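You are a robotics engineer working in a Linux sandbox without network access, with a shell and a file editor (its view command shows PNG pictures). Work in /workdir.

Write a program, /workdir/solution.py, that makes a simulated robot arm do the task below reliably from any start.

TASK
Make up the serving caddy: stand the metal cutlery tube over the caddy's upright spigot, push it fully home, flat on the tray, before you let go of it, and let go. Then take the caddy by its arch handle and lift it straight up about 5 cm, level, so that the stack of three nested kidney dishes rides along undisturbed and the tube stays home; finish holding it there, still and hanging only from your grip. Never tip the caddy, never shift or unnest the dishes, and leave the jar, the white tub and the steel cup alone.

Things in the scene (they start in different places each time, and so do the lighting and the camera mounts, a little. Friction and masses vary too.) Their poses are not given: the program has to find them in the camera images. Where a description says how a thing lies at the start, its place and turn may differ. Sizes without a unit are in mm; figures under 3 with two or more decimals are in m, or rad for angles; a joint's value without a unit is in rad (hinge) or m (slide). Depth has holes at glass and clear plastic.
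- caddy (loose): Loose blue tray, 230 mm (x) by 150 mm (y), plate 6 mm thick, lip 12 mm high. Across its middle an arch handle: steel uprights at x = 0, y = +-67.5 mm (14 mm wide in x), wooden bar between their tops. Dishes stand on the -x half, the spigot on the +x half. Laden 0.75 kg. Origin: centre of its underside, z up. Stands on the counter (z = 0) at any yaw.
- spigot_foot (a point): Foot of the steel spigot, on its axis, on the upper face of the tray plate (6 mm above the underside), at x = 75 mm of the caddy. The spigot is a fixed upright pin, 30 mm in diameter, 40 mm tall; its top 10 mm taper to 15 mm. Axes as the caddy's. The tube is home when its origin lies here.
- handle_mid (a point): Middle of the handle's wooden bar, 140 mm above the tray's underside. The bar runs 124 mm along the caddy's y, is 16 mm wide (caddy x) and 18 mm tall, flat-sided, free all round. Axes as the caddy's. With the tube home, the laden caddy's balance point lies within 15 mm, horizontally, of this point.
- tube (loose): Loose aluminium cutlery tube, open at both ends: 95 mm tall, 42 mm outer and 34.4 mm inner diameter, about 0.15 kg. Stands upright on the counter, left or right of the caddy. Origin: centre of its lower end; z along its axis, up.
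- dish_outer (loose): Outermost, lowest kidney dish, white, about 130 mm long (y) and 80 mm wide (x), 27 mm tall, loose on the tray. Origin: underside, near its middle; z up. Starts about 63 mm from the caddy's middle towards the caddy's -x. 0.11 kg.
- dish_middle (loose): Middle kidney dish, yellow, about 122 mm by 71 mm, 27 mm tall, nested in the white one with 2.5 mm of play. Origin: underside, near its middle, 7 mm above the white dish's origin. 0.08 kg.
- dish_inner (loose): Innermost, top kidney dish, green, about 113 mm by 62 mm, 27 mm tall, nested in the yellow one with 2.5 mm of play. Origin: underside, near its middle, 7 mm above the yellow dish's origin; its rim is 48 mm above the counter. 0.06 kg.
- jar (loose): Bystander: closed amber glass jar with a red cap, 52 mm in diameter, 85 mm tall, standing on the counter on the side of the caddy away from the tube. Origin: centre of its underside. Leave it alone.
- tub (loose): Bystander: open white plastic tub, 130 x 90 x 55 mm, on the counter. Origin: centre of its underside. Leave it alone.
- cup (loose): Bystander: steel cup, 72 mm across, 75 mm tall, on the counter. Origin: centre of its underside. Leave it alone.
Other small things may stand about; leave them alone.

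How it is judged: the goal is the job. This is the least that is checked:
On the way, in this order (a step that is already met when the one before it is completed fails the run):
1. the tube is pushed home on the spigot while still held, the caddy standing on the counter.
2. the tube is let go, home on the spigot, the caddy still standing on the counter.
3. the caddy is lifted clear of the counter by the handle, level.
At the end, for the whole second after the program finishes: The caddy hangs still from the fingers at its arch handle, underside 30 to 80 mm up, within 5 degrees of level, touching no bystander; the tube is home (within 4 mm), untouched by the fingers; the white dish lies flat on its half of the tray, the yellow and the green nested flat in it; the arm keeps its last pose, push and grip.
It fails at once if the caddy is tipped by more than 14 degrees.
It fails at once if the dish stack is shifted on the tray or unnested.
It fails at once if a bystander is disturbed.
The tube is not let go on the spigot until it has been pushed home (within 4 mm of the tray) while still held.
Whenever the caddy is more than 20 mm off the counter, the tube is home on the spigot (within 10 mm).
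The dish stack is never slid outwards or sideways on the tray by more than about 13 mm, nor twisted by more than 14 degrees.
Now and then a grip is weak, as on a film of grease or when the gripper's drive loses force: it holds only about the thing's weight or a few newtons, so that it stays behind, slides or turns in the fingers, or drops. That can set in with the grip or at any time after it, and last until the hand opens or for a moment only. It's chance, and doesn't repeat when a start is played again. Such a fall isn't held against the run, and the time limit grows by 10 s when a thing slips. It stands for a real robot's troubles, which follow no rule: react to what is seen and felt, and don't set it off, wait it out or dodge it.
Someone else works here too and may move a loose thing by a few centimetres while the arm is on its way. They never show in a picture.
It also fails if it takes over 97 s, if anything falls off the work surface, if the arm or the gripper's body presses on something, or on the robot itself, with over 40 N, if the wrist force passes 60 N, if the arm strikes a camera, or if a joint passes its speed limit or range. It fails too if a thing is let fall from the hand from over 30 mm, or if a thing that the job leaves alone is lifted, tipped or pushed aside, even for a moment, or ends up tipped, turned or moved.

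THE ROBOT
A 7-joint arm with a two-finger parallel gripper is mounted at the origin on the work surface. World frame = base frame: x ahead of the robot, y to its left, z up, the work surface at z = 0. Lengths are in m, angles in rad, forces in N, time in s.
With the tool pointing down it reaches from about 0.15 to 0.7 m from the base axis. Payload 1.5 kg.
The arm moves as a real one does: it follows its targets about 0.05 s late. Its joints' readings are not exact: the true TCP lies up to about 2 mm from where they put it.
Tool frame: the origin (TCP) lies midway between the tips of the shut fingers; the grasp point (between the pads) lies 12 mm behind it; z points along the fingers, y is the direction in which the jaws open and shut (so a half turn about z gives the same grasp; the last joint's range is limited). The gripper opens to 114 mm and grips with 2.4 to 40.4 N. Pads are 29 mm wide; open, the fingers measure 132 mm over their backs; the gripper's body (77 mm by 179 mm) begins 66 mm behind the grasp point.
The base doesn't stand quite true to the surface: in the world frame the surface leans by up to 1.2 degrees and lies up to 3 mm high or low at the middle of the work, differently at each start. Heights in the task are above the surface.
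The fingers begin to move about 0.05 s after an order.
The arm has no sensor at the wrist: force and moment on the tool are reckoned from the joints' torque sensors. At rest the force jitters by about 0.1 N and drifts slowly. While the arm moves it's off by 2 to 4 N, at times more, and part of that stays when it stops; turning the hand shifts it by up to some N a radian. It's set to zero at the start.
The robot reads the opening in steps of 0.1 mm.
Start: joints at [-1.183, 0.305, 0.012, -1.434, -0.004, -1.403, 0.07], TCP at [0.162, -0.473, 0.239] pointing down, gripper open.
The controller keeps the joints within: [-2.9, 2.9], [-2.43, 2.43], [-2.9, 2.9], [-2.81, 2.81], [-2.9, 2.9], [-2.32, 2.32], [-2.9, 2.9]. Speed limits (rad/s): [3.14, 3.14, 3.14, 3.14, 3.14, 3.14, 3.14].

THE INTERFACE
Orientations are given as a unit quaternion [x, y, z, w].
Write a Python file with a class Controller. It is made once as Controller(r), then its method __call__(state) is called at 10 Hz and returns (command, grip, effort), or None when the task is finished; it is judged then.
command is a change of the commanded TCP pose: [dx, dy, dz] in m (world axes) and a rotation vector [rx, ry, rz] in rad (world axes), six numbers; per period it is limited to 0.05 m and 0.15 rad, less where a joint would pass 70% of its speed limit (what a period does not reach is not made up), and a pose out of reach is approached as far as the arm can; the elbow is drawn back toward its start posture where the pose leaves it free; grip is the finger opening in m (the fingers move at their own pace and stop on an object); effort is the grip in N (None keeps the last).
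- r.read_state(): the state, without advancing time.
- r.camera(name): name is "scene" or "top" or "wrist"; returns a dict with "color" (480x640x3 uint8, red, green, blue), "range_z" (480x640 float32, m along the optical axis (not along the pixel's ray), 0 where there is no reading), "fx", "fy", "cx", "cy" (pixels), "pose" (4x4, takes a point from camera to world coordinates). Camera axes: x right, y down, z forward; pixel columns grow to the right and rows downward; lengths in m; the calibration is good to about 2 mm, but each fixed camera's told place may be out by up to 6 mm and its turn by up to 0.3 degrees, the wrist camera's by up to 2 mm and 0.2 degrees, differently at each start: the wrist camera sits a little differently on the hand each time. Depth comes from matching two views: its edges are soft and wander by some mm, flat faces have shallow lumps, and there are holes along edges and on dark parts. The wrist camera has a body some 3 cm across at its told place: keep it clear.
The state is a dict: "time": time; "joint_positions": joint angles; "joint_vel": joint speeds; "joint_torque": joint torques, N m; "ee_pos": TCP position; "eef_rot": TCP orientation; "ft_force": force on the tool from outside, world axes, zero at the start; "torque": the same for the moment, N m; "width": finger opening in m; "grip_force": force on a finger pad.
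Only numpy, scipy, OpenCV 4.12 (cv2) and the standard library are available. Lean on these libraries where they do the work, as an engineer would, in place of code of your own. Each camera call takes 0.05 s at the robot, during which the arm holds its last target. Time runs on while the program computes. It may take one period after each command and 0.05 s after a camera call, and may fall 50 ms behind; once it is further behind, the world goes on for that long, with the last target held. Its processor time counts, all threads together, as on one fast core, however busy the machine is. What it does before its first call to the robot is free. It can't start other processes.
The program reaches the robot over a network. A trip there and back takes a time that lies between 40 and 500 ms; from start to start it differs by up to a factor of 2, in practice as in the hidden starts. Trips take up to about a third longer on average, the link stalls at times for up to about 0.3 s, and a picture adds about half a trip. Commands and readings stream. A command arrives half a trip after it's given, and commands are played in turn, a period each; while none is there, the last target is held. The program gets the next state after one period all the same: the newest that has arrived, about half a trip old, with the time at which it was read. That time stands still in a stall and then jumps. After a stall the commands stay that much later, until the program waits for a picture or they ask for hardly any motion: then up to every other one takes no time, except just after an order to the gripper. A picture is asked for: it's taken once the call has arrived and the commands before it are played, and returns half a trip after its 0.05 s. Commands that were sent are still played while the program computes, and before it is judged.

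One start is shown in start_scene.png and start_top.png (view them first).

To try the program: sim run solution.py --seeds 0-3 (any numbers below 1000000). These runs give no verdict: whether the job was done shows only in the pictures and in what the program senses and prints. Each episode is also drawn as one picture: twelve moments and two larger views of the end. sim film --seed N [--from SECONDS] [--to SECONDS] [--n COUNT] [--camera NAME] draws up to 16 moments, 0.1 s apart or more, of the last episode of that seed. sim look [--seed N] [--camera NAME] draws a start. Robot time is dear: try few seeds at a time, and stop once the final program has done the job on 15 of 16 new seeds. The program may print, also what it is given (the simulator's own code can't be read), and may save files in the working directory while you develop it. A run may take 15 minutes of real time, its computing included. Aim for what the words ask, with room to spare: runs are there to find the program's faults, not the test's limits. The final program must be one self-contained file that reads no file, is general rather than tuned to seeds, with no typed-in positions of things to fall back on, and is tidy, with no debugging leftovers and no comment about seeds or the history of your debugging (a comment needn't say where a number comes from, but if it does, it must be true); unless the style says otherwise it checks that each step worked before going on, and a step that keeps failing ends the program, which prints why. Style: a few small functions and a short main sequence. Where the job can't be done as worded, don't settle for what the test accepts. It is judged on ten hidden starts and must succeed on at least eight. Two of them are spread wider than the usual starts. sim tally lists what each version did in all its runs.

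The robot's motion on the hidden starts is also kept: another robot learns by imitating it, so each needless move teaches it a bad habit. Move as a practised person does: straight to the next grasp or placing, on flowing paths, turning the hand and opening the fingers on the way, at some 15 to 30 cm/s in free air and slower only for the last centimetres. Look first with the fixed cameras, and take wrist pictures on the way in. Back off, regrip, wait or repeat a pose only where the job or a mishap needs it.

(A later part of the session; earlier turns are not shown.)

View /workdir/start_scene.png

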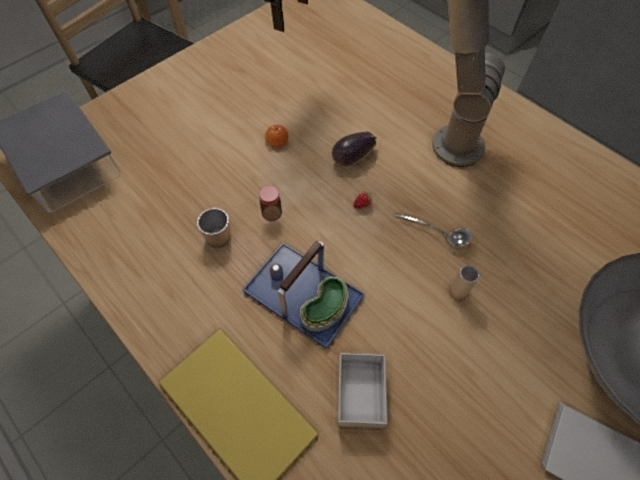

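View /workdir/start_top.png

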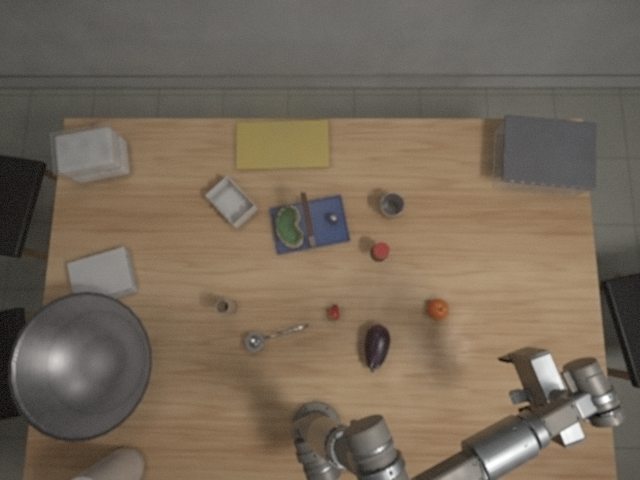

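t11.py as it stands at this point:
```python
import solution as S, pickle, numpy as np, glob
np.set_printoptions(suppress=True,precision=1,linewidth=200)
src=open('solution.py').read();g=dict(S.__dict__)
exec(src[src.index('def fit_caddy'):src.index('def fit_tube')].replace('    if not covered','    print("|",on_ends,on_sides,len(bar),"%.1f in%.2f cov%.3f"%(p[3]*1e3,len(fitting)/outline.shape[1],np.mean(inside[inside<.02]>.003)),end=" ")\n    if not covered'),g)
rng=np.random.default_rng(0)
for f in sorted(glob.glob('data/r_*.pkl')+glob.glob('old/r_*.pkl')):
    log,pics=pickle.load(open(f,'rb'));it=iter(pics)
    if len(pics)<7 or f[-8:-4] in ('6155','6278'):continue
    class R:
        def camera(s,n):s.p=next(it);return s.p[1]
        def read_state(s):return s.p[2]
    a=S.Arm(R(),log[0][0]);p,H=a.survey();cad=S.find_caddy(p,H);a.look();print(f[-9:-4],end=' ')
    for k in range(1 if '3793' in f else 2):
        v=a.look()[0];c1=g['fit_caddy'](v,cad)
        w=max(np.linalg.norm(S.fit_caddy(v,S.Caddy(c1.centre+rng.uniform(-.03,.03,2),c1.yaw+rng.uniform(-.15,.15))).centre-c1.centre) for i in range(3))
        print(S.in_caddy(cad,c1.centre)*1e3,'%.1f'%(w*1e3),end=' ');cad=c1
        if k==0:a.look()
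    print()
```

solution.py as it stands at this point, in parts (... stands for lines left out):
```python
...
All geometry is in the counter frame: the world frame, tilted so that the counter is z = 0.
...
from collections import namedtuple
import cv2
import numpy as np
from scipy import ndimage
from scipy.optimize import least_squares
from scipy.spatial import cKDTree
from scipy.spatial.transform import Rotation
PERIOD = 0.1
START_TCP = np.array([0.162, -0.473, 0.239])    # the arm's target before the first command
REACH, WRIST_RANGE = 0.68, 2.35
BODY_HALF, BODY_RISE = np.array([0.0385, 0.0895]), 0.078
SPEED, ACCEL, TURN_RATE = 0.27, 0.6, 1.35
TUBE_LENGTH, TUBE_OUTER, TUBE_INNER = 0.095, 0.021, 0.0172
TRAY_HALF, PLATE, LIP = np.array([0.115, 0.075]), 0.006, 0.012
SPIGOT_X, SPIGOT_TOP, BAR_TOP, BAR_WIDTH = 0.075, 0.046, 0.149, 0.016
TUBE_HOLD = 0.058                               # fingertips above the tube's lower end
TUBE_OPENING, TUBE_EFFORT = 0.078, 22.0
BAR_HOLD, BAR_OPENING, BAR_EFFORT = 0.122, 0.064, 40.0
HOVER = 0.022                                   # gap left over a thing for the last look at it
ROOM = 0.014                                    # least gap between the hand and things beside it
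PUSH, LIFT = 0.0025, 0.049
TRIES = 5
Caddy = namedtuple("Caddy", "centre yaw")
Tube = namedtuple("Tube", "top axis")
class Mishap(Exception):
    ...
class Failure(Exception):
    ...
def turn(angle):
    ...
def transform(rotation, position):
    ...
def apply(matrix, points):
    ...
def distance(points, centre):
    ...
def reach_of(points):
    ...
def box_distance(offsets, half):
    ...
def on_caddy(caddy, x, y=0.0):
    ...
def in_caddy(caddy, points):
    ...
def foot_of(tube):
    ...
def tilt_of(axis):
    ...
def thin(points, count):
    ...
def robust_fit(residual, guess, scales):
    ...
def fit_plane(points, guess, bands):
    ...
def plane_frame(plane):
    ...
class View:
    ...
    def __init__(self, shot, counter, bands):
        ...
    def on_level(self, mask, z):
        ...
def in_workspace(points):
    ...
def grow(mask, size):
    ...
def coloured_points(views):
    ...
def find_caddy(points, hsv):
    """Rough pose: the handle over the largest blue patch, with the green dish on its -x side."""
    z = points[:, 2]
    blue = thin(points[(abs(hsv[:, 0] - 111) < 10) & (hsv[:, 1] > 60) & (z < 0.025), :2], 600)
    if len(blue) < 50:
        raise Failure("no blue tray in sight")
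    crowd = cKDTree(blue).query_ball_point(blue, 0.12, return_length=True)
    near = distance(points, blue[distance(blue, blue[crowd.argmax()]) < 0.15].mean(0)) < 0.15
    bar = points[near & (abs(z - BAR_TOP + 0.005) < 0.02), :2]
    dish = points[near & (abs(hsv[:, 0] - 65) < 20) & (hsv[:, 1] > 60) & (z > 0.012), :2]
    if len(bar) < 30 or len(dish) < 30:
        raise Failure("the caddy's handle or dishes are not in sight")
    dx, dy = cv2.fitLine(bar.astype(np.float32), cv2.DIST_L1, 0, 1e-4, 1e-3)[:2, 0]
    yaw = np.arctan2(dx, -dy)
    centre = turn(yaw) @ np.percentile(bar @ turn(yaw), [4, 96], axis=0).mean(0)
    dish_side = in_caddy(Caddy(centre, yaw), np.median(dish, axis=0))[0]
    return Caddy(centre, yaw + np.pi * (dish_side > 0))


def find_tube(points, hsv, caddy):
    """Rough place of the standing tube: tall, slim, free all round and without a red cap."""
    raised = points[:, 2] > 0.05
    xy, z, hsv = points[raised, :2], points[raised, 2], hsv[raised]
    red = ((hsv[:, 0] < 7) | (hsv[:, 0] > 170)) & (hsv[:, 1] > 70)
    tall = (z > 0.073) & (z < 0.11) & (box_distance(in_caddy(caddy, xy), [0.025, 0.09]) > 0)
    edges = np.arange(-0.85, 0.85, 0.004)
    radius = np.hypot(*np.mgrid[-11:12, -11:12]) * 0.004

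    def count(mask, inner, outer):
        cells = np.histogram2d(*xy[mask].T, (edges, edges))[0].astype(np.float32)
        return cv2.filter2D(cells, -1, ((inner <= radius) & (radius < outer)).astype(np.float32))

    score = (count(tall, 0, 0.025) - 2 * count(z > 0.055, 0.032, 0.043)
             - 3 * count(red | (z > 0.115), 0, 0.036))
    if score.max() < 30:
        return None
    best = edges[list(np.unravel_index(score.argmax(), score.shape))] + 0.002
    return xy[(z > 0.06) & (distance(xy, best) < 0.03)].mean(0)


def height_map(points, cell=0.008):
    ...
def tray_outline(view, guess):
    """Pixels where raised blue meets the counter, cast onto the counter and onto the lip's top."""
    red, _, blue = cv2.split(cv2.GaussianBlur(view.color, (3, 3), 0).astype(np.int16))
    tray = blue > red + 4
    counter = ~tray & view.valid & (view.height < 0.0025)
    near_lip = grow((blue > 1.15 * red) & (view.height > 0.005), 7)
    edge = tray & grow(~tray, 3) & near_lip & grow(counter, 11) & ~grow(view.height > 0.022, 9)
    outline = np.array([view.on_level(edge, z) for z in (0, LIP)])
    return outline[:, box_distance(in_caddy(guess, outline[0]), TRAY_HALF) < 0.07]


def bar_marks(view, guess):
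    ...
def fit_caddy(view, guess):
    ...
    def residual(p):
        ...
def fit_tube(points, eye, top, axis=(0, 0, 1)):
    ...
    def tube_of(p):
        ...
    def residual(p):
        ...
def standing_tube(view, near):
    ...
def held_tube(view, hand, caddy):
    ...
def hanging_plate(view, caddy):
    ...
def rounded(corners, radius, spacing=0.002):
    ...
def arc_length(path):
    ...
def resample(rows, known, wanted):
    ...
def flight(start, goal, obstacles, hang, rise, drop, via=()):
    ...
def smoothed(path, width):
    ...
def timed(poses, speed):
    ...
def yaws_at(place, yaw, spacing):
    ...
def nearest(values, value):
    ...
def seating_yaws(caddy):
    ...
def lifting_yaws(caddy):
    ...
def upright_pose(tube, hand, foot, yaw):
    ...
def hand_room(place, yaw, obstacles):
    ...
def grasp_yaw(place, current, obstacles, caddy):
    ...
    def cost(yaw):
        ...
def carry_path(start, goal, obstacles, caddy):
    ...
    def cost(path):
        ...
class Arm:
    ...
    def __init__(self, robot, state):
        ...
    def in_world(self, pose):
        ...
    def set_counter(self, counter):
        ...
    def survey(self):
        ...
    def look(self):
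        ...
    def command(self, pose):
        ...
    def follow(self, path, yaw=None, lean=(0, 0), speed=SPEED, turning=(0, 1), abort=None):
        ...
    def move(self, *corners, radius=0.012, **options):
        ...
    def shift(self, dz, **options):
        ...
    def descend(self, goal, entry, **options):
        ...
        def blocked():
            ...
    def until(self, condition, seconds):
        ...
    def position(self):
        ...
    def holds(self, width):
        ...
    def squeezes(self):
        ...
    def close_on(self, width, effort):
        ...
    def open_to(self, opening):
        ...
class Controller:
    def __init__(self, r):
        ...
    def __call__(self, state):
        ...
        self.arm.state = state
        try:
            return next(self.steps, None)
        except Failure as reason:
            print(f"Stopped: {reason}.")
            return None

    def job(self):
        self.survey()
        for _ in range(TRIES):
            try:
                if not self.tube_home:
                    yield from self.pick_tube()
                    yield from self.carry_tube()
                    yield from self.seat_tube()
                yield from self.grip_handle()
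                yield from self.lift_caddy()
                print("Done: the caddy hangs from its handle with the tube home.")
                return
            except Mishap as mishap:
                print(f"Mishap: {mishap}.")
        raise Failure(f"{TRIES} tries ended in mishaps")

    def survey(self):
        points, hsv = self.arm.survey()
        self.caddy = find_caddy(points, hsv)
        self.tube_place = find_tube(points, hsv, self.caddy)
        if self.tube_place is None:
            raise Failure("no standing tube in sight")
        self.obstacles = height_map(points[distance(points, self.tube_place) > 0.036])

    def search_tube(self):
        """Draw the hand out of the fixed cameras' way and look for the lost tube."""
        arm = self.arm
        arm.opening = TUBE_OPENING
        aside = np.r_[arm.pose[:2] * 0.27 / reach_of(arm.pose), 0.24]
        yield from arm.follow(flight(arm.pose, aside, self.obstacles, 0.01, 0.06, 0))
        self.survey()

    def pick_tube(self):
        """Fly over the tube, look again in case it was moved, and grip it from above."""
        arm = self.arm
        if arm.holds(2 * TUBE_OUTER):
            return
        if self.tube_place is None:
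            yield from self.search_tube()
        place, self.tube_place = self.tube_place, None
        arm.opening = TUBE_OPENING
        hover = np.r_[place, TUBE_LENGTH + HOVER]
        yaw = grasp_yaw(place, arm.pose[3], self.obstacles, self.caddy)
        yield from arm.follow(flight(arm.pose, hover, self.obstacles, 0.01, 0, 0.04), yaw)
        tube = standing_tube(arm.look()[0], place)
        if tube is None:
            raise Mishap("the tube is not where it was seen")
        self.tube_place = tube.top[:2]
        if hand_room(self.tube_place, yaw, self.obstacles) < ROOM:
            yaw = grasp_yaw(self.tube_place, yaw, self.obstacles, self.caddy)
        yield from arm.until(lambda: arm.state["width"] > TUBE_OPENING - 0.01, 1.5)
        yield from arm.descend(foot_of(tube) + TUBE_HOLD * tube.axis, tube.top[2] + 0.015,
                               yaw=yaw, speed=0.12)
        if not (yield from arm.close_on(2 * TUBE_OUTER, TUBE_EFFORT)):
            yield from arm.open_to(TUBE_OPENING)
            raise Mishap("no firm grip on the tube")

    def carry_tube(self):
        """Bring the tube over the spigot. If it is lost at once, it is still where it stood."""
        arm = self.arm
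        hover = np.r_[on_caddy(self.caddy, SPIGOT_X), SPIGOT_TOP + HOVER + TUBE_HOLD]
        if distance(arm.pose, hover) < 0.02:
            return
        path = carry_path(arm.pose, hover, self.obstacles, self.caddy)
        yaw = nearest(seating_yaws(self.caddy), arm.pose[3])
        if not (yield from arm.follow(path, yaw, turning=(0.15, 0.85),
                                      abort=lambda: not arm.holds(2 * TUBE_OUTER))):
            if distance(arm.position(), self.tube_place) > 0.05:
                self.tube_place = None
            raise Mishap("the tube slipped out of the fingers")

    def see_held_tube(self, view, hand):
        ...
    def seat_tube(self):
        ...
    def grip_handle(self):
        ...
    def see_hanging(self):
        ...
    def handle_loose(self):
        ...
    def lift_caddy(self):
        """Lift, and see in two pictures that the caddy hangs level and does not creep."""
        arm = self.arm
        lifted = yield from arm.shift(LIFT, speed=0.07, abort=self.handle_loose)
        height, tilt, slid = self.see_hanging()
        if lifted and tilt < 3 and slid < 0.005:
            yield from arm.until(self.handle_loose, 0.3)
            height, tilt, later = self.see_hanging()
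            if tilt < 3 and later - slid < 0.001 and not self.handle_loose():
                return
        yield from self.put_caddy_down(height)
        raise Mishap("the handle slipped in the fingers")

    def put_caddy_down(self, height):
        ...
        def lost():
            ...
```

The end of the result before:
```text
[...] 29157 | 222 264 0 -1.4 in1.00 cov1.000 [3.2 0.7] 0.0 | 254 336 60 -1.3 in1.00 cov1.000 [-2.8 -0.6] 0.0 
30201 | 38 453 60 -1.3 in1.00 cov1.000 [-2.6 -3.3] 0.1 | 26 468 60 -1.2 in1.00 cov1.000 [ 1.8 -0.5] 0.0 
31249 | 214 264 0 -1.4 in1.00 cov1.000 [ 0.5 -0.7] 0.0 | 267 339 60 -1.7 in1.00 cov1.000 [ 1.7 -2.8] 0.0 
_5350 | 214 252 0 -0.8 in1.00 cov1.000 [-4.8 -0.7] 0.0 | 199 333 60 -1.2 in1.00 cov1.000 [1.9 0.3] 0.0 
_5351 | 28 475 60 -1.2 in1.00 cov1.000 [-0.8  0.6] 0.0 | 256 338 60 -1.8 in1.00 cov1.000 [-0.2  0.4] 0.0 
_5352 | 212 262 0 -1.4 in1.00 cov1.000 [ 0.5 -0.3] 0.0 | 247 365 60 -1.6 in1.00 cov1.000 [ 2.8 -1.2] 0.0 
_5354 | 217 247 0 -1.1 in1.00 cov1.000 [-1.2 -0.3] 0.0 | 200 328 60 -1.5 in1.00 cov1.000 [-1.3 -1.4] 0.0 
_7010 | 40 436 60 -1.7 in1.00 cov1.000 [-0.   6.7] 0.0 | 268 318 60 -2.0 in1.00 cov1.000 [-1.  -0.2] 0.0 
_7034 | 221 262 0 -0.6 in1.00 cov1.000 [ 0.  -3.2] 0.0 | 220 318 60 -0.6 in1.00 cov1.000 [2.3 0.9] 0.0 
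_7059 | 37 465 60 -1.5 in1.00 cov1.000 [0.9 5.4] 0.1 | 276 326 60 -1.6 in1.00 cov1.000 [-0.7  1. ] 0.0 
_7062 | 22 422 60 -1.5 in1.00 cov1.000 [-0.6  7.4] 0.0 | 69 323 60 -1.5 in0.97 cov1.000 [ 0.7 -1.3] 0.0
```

```bash
cd /workdir; python3 - <<'E'
s=open('solution.py').read()
def rep(a,b,new):
    global s
    i=s.index(a);j=s.index(b,i) if b else len(s);s=s[:i]+new+s[j:]
def sub(a,b):
    global s
    assert a in s,a;s=s.replace(a,b)
sub("grow((blue > 1.15 * red) & (view.height > 0.005), 7)","grow((blue > 1.12 * red) & (view.height > 0.005), 13)")
sub('raise Failure("no blue','raise Mishap("no blue');sub('raise Failure("the caddy\'s handle','raise Mishap("the caddy\'s handle')
rep("    def job(self)","    def pick_tube",'''    def job(self):
        for _ in range(TRIES):
            try:
                if not self.tube_home:
                    if not self.arm.holds(2 * TUBE_OUTER):
                        yield from self.locate()
                        yield from self.pick_tube()
                    yield from self.carry_tube()
                    yield from self.seat_tube()
                yield from self.grip_handle()
                height, tilt = yield from self.lift_caddy()
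            except Mishap as mishap:
                reason = str(mishap)
                print(f"Mishap: {reason}.")
            else:
                print(f"Done: tube home, caddy {1000 * height:.0f} mm up, {tilt:.1f} degrees off level.")
                return
        raise Failure(f"{reason}, after {TRIES} tries")

    def locate(self):
        """Find caddy, tube and obstacles with the fixed cameras, unless the tube's place is known."""
        arm = self.arm
        if self.tube_place is not None:
            return
        if self.obstacles is not None:    # the tube got lost: draw the hand out of the cameras' way
            arm.opening = TUBE_OPENING
            aside = np.r_[arm.pose[:2] * 0.27 / reach_of(arm.pose), 0.24]
            yield from arm.follow(flight(arm.pose, aside, self.obstacles, 0.01, 0.06, 0))
        points, hsv = arm.survey()
        self.caddy = find_caddy(points, hsv)
        self.tube_place = find_tube(points, hsv, self.caddy)
        self.obstacles = height_map(points[distance(points, self.tube_place) > 0.036])

''')
sub('''    if score.max() < 30:
        return None''','''    if score.max() < 30:
        raise Mishap("no standing tube in sight")''')
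sub('''        if arm.holds(2 * TUBE_OUTER):
            return
        if self.tube_place is None:
            yield from self.search_tube()
''','')
sub("if distance(arm.position(), self.tube_place) > 0.05:","if distance(arm.position(), path[0]) > 0.05:")
sub('''and not self.handle_loose():
                return
''','''and not self.handle_loose():
                return height, tilt
''')
sub('print(f"Done: tube home, caddy {1000 * height:.0f} mm up, {tilt:.1f} degrees off level.")','print(f"Done: tube home, caddy {1000 * height:.0f} mm up, tilted {tilt:.1f} deg.")')
sub("Find caddy, tube and obstacles with the fixed cameras, unless the tube's place is known.","Survey the counter with the fixed cameras, unless the tube's place is known.")
open('solution.py','w').write(s)
E
awk 'length>100' solution.py; python3 t11.py | cut -c1-130 | grep -E "13923|7062|3793|2750"; sim run solution.py --seeds 100-107
```

```text
_2750 | 218 267 0 -0.9 in1.00 cov1.000 [ 3.3 -4.8] 0.0 | 261 314 0 -0.8 in1.00 cov1.000 [-0.5 -0.5] 0.0 
_3793 | 212 237 0 -1.4 in1.00 cov1.000 [-7.4 -7.9] 0.0 
13923 | 21 426 60 -1.5 in1.00 cov1.000 [-0.6  7.4] 0.0 | 193 339 60 -1.7 in0.98 cov1.000 [ 0.7 -1.2] 0.0 
_7062 | 23 429 60 -1.5 in1.00 cov1.000 [-0.6  7.4] 0.0 | 197 342 60 -1.7 in0.95 cov1.000 [ 0.7 -1.2] 0.0 
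seed 100: ran (15.42 s, 0.12 s of it while the program computed)
  peaks (forces smoothed over 0.04 s; joint_speed as a share of its limit): {'wrist_N': 8.01, 'joint_speed': 0.43}
  printed:
    Done: tube home, caddy 52 mm up, tilted 0.1 deg.
seed 101: ran (15.64 s, 0.2 s of it while the program computed)
  peaks (forces smoothed over 0.04 s; joint_speed as a share of its limit): {'wrist_N': 8.72, 'joint_speed': 0.4}
  printed:
    Done: tube home, caddy 50 mm up, tilted 0.4 deg.
seed 102: ran (14.82 s, 0.18 s of it while the program computed)
  peaks (forces smoothed over 0.04 s; joint_speed as a share of its limit): {'wrist_N': 11.62, 'joint_speed': 0.4}; upsets: ['tube was moved 26 mm at 1.8 s']
  printed:
    Done: tube home, caddy 51 mm up, tilted 0.1 deg.
seed 103: ran (16.34 s, 0.08 s of it while the program computed)
  peaks (forces smoothed over 0.04 s; joint_speed as a share of its limit): {'wrist_N': 7.91, 'joint_speed': 0.45}; upsets: ['tube was moved 18 mm at 1.9 s']
  printed:
    Done: tube home, caddy 50 mm up, tilted 0.1 deg.
seed 104: ran (18.42 s, 0.08 s of it while the program computed)
  peaks (forces smoothed over 0.04 s; joint_speed as a share of its limit): {'wrist_N': 8.14, 'joint_speed': 0.41}
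  printed:
    Done: tube home, caddy 51 mm up, tilted 0.2 deg.
seed 105: ran (16.62 s, 0.23 s of it while the program computed)
  peaks (forces smoothed over 0.04 s; joint_speed as a share of its limit): {'wrist_N': 9.68, 'joint_speed': 0.49}; upsets: ['tube was moved 29 mm at 3.4 s']
  printed:
    Done: tube home, caddy 46 mm up, tilted 0.1 deg.
seed 106: ran (19.32 s, 0.18 s of it while the program computed)
  peaks (forces smoothed over 0.04 s; joint_speed as a share of its limit): {'wrist_N': 13.92, 'joint_speed': 0.42}
  printed:
    Mishap: the handle slipped in the fingers.
    Done: tube home, caddy 50 mm up, tilted 0.2 deg.
seed 107: ran (17.01 s, 0.21 s of it while the program computed)
  peaks (forces smoothed over 0.04 s; joint_speed as a share of its limit): {'wrist_N': 7.73, 'joint_speed': 0.4}
  printed:
    Done: tube home, caddy 51 mm up, tilted 0.1 deg.
seed 100 drawn, picture: /workdir/pics/film_46_100.png
seed 101 drawn, picture: /workdir/pics/film_46_101.png
seed 102 drawn, picture: /workdir/pics/film_46_102.png
seed 103 drawn, picture: /workdir/pics/film_46_103.png
seed 104 drawn, picture: /workdir/pics/film_46_104.png
seed 105 drawn, picture: /workdir/pics/film_46_105.png
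seed 106 drawn, picture: /workdir/pics/film_46_106.png
seed 107 drawn, picture: /workdir/pics/film_46_107.png
8 run
```

```bash
cd /workdir; sim film --seed 106 --from 12.3 --to 16.8 --n 16 --camera wrist; sim film --seed 105 --from 13 --to 16.6 --n 12 --camera wrist; sim tally | tail -30
```

View /workdir/pics/film_46_106.png

```text
picture: /workdir/pics/part_2_106.png
picture: /workdir/pics/part_3_105.png
versions 1-3: 16 runs
version 4, dev.py: 12 runs, on seeds 9-20; peak wrist force 44 N, highest fall 0 mm, largest shift of a thing to be left alone 0 mm
version 5, f_a.py: 1 runs, on seeds 21; peak wrist force 10 N, highest fall 0 mm, largest shift of a thing to be left alone 0 mm
version 6, f_b.py: 1 runs, on seeds 22; peak wrist force 5 N, highest fall 101 mm, largest shift of a thing to be left alone 0 mm
version 7, f_c.py: 1 runs, on seeds 23; peak wrist force 49 N, highest fall 5 mm, largest shift of a thing to be left alone 0 mm
version 8, f_d.py: 1 runs, on seeds 24; peak wrist force 8 N, highest fall 0 mm, largest shift of a thing to be left alone 0 mm
version 9, f_e.py: 1 runs, on seeds 25; peak wrist force 32 N, highest fall 29 mm, largest shift of a thing to be left alone 0 mm
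version 10, f_f.py: 1 runs, on seeds 26; peak wrist force 8 N, highest fall 0 mm, largest shift of a thing to be left alone 0 mm
version 11, f_c.py: 1 runs, on seeds 27; peak wrist force 8 N, highest fall 5 mm, largest shift of a thing to be left alone 0 mm
version 12, f_g.py: 1 runs, on seeds 28; peak wrist force 26 N, highest fall 16 mm, largest shift of a thing to be left alone 0 mm
version 13, f_h.py: 1 runs, on seeds 29; peak wrist force 3 N, highest fall 1 mm, largest shift of a thing to be left alone 9 mm
version 14, f_i.py: 1 runs, on seeds 30; peak wrist force 8 N, highest fall 0 mm, largest shift of a thing to be left alone 0 mm
version 15, solution.py as it stands: 8 runs, on seeds 100-107; peak wrist force 14 N, highest fall 0 mm, largest shift of a thing to be left alone 0 mm
```

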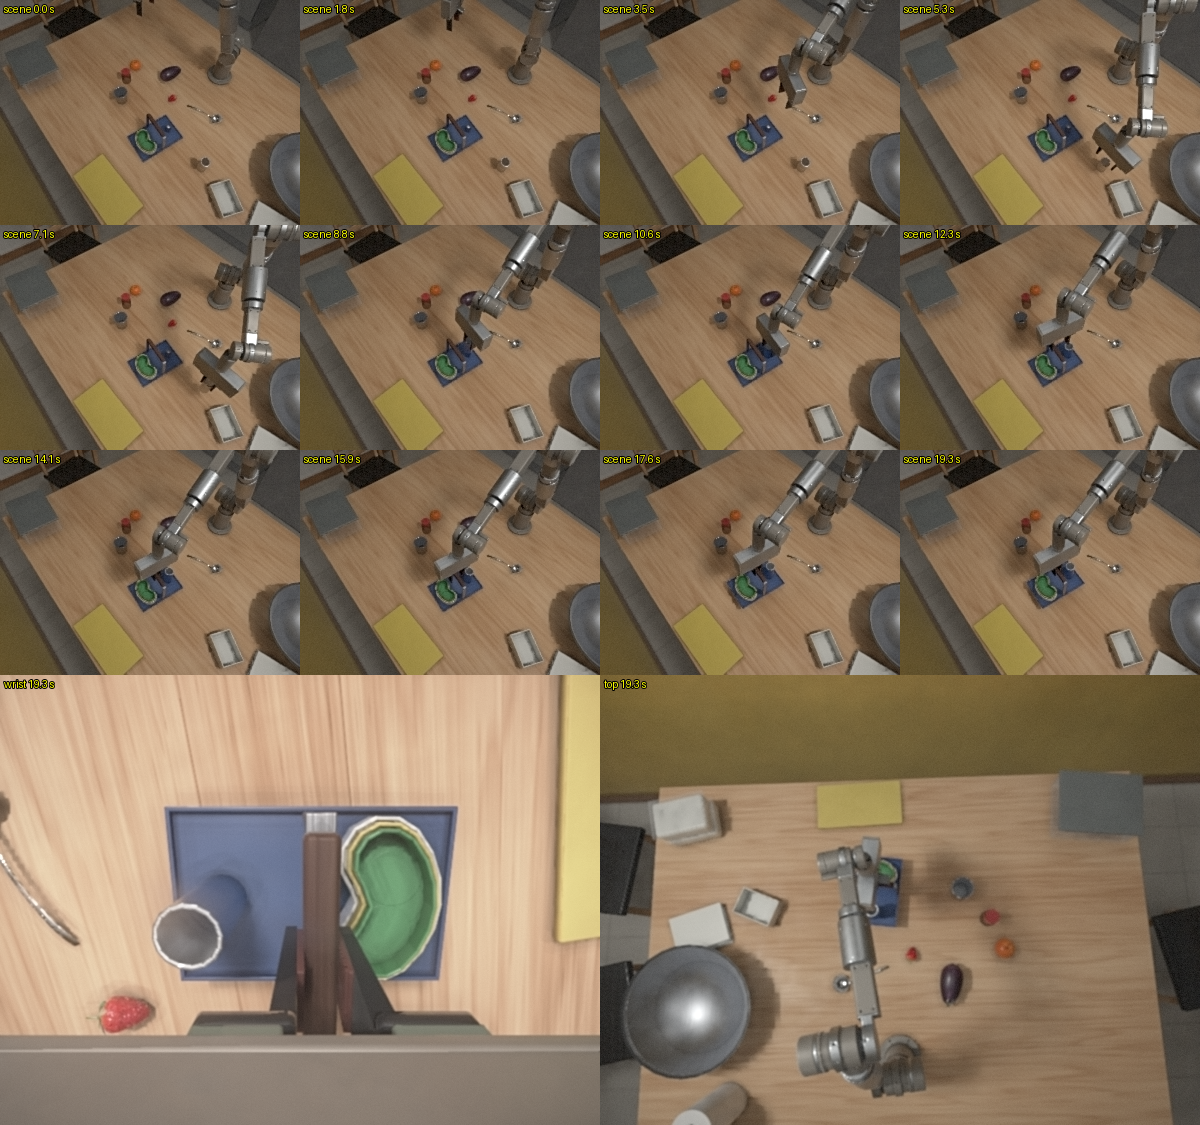

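View /workdir/pics/part_2_106.png

View /workdir/pics/part_3_105.png

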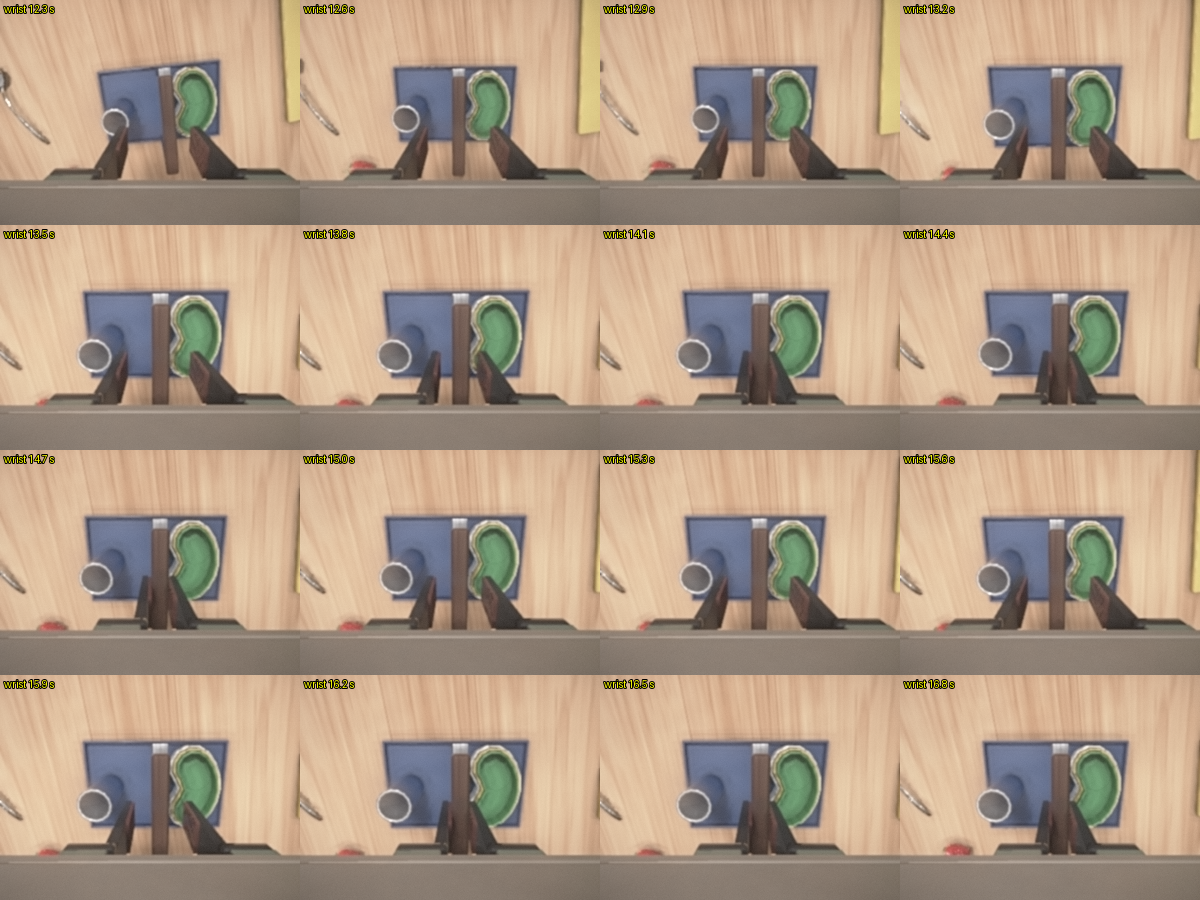

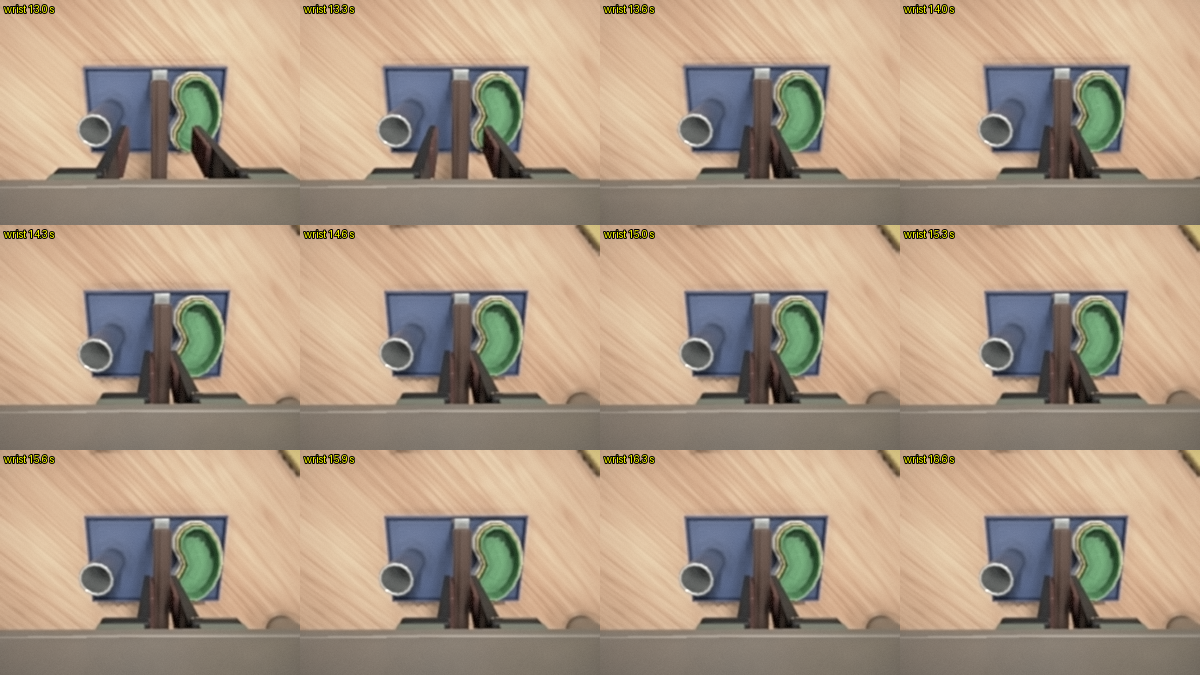

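```bash
cd /workdir; sim run solution.py --seeds 108-115; sim tally | tail -1
python3 - <<'E'
import cv2,glob,numpy as np
I=[]
for s in range(100,116):
    im=cv2.imread(sorted(glob.glob('/workdir/pics/film_*_%d.png'%s))[-1])[675:,:600];I.append(cv2.putText(cv2.resize(im,(440,330)),str(s),(10,320),0,.8,(0,255,255),2))
cv2.imwrite('/workdir/o.png',np.vstack([np.hstack(I[i:i+4]) for i in range(0,16,4)]))
E
```

View /workdir/o.png

```text
seed 108: ran (18.64 s, 0.18 s of it while the program computed)
  peaks (forces smoothed over 0.04 s; joint_speed as a share of its limit): {'wrist_N': 7.76, 'joint_speed': 0.4}; upsets: ['tube was moved 27 mm at 3.5 s']
  printed:
    Done: tube home, caddy 51 mm up, tilted 0.7 deg.
seed 109: ran (18.93 s, 0.28 s of it while the program computed)
  peaks (forces smoothed over 0.04 s; joint_speed as a share of its limit): {'wrist_N': 7.76, 'joint_speed': 0.58}
  printed:
    Done: tube home, caddy 49 mm up, tilted 0.2 deg.
seed 110: ran (17.93 s, 0.18 s of it while the program computed)
  peaks (forces smoothed over 0.04 s; joint_speed as a share of its limit): {'wrist_N': 7.97, 'joint_speed': 0.45}
  printed:
    Done: tube home, caddy 51 mm up, tilted 0.1 deg.
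seed 111: ran (16.44 s, 0.32 s of it while the program computed)
  peaks (forces smoothed over 0.04 s; joint_speed as a share of its limit): {'wrist_N': 9.31, 'joint_speed': 0.39}
  printed:
    Done: tube home, caddy 52 mm up, tilted 0.0 deg.
seed 112: ran (21.36 s, 0.12 s of it while the program computed)
  peaks (forces smoothed over 0.04 s; joint_speed as a share of its limit): {'wrist_N': 10.39, 'joint_speed': 0.46}
  printed:
    Mishap: the handle slipped in the fingers.
    Done: tube home, caddy 50 mm up, tilted 0.1 deg.
seed 113: ran (17.24 s, 0.07 s of it while the program computed)
  peaks (forces smoothed over 0.04 s; joint_speed as a share of its limit): {'wrist_N': 8.08, 'joint_speed': 0.4}
  printed:
    Done: tube home, caddy 51 mm up, tilted 0.0 deg.
seed 114: ran (16.78 s, 0.18 s of it while the program computed)
  peaks (forces smoothed over 0.04 s; joint_speed as a share of its limit): {'wrist_N': 7.59, 'joint_speed': 0.46}
  printed:
    Done: tube home, caddy 51 mm up, tilted 0.1 deg.
seed 115: ran (15.68 s, 0.12 s of it while the program computed)
  peaks (forces smoothed over 0.04 s; joint_speed as a share of its limit): {'wrist_N': 7.88, 'joint_speed': 0.46}
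  printed:
    Done: tube home, caddy 50 mm up, tilted 0.3 deg.
seed 108 drawn, picture: /workdir/pics/film_54_108.png
seed 109 drawn, picture: /workdir/pics/film_54_109.png
seed 110 drawn, picture: /workdir/pics/film_54_110.png
seed 111 drawn, picture: /workdir/pics/film_54_111.png
seed 112 drawn, picture: /workdir/pics/film_54_112.png
seed 113 drawn, picture: /workdir/pics/film_54_113.png
seed 114 drawn, picture: /workdir/pics/film_54_114.png
seed 115 drawn, picture: /workdir/pics/film_54_115.png
8 run
version 15, solution.py as it stands: 16 runs, on seeds 100-115; peak wrist force 14 N, highest fall 0 mm, largest shift of a thing to be left alone 0 mm
```

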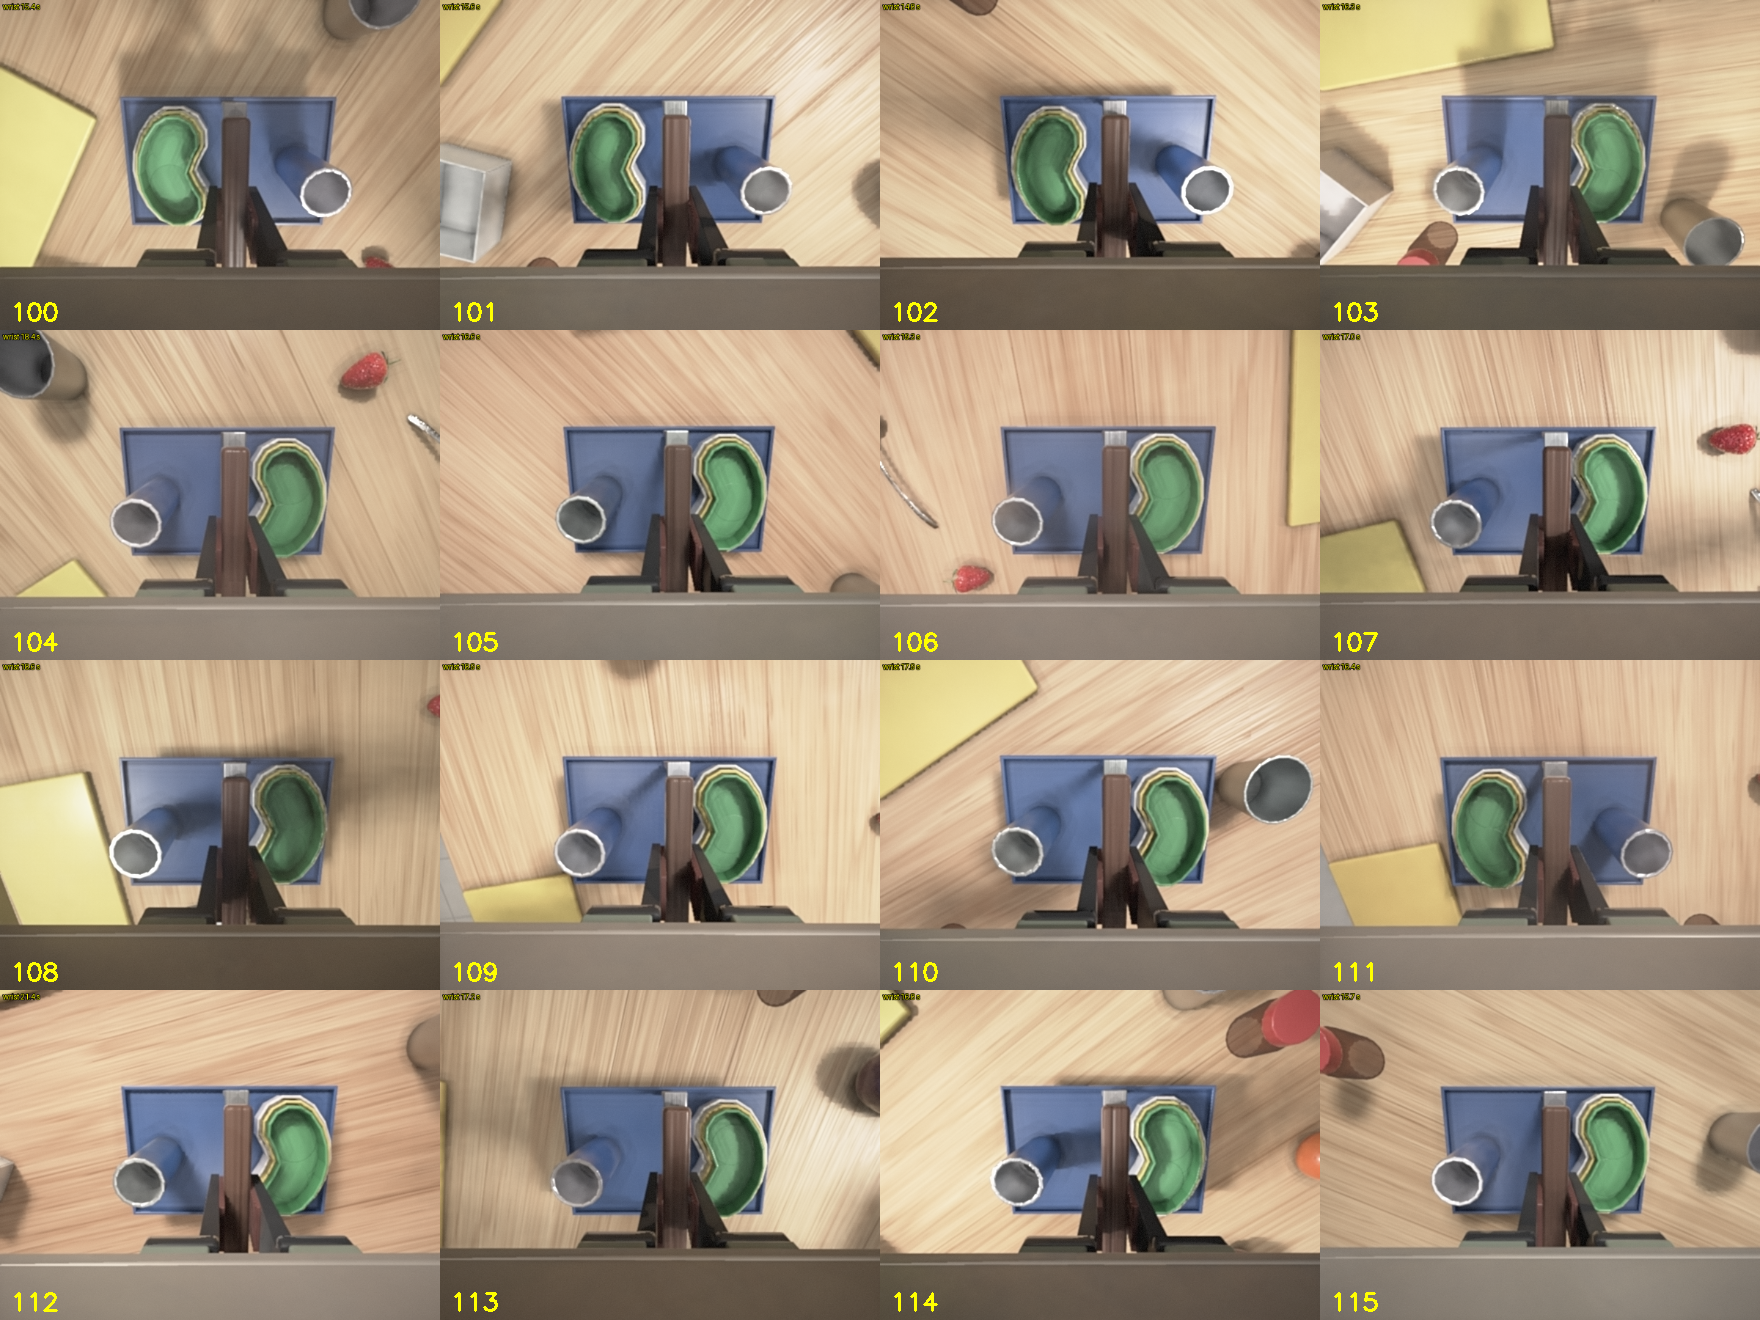

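```bash
cd /workdir; cp $(sim film --seed 112 --from 14 --to 18.5 --n 16 --camera wrist | sed 's/picture: //') /tmp/s112.png; mkdir -p /tmp/dev; mv data old t[0-9]*.py p[0-9].py f_*.py fault.py hook.py dev.py ex.py grab.py viz.py sheet.py c[01].png d[01].png o*.png scene*.png top*.png w.png __pycache__ /tmp/dev/ 2>/dev/null; ls; wc -l solution.py; grep -nE "print|seed|open\(" solution.py; sim tally | tail -1
```

View /tmp/s112.png

```text
pics
solution.py
start_scene.png
start_top.png
759 solution.py
599:            print(f"Stopped: {reason}.")
615:                print(f"Mishap: {reason}.")
617:                print(f"Done: tube home, caddy {1000 * height:.0f} mm up, tilted {tilt:.1f} deg.")
version 15, solution.py as it stands: 16 runs, on seeds 100-115; peak wrist force 14 N, highest fall 0 mm, largest shift of a thing to be left alone 0 mm
```

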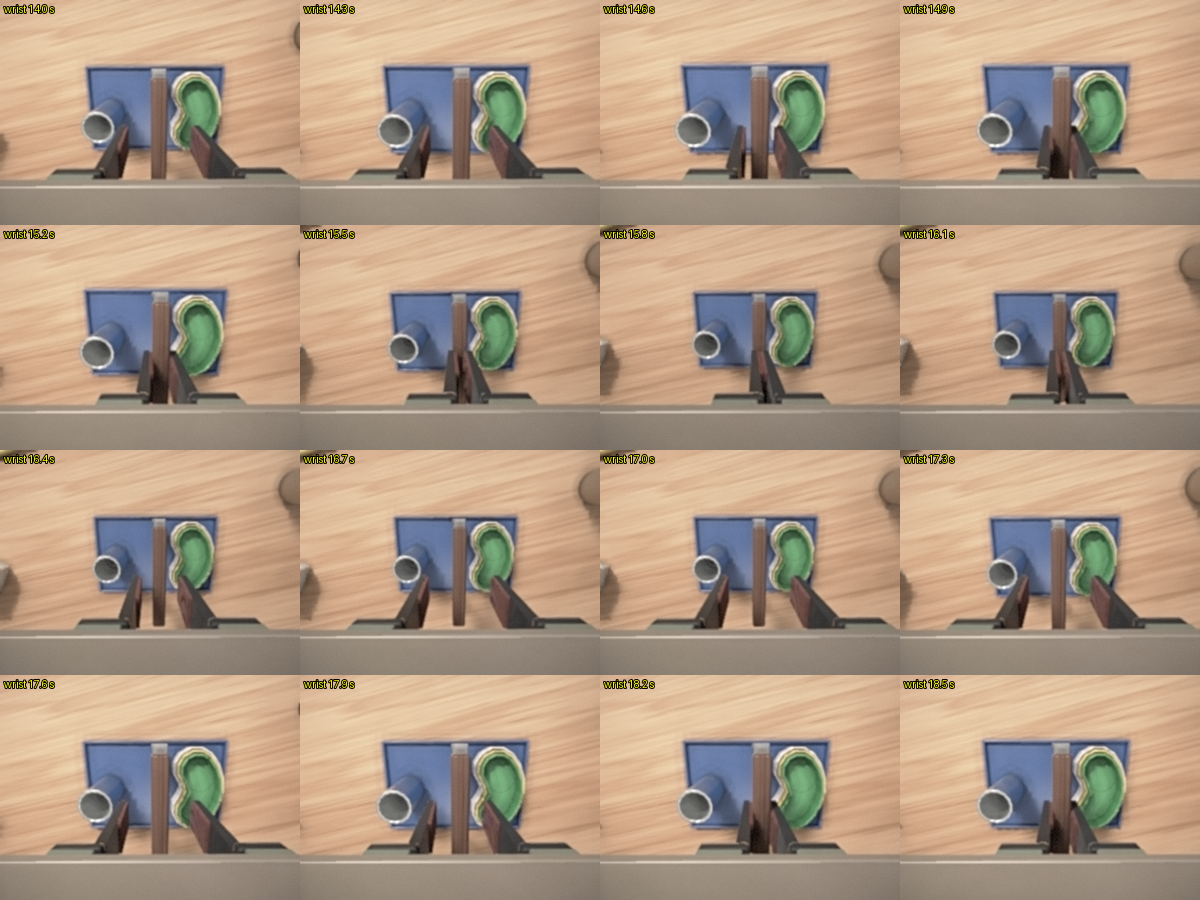

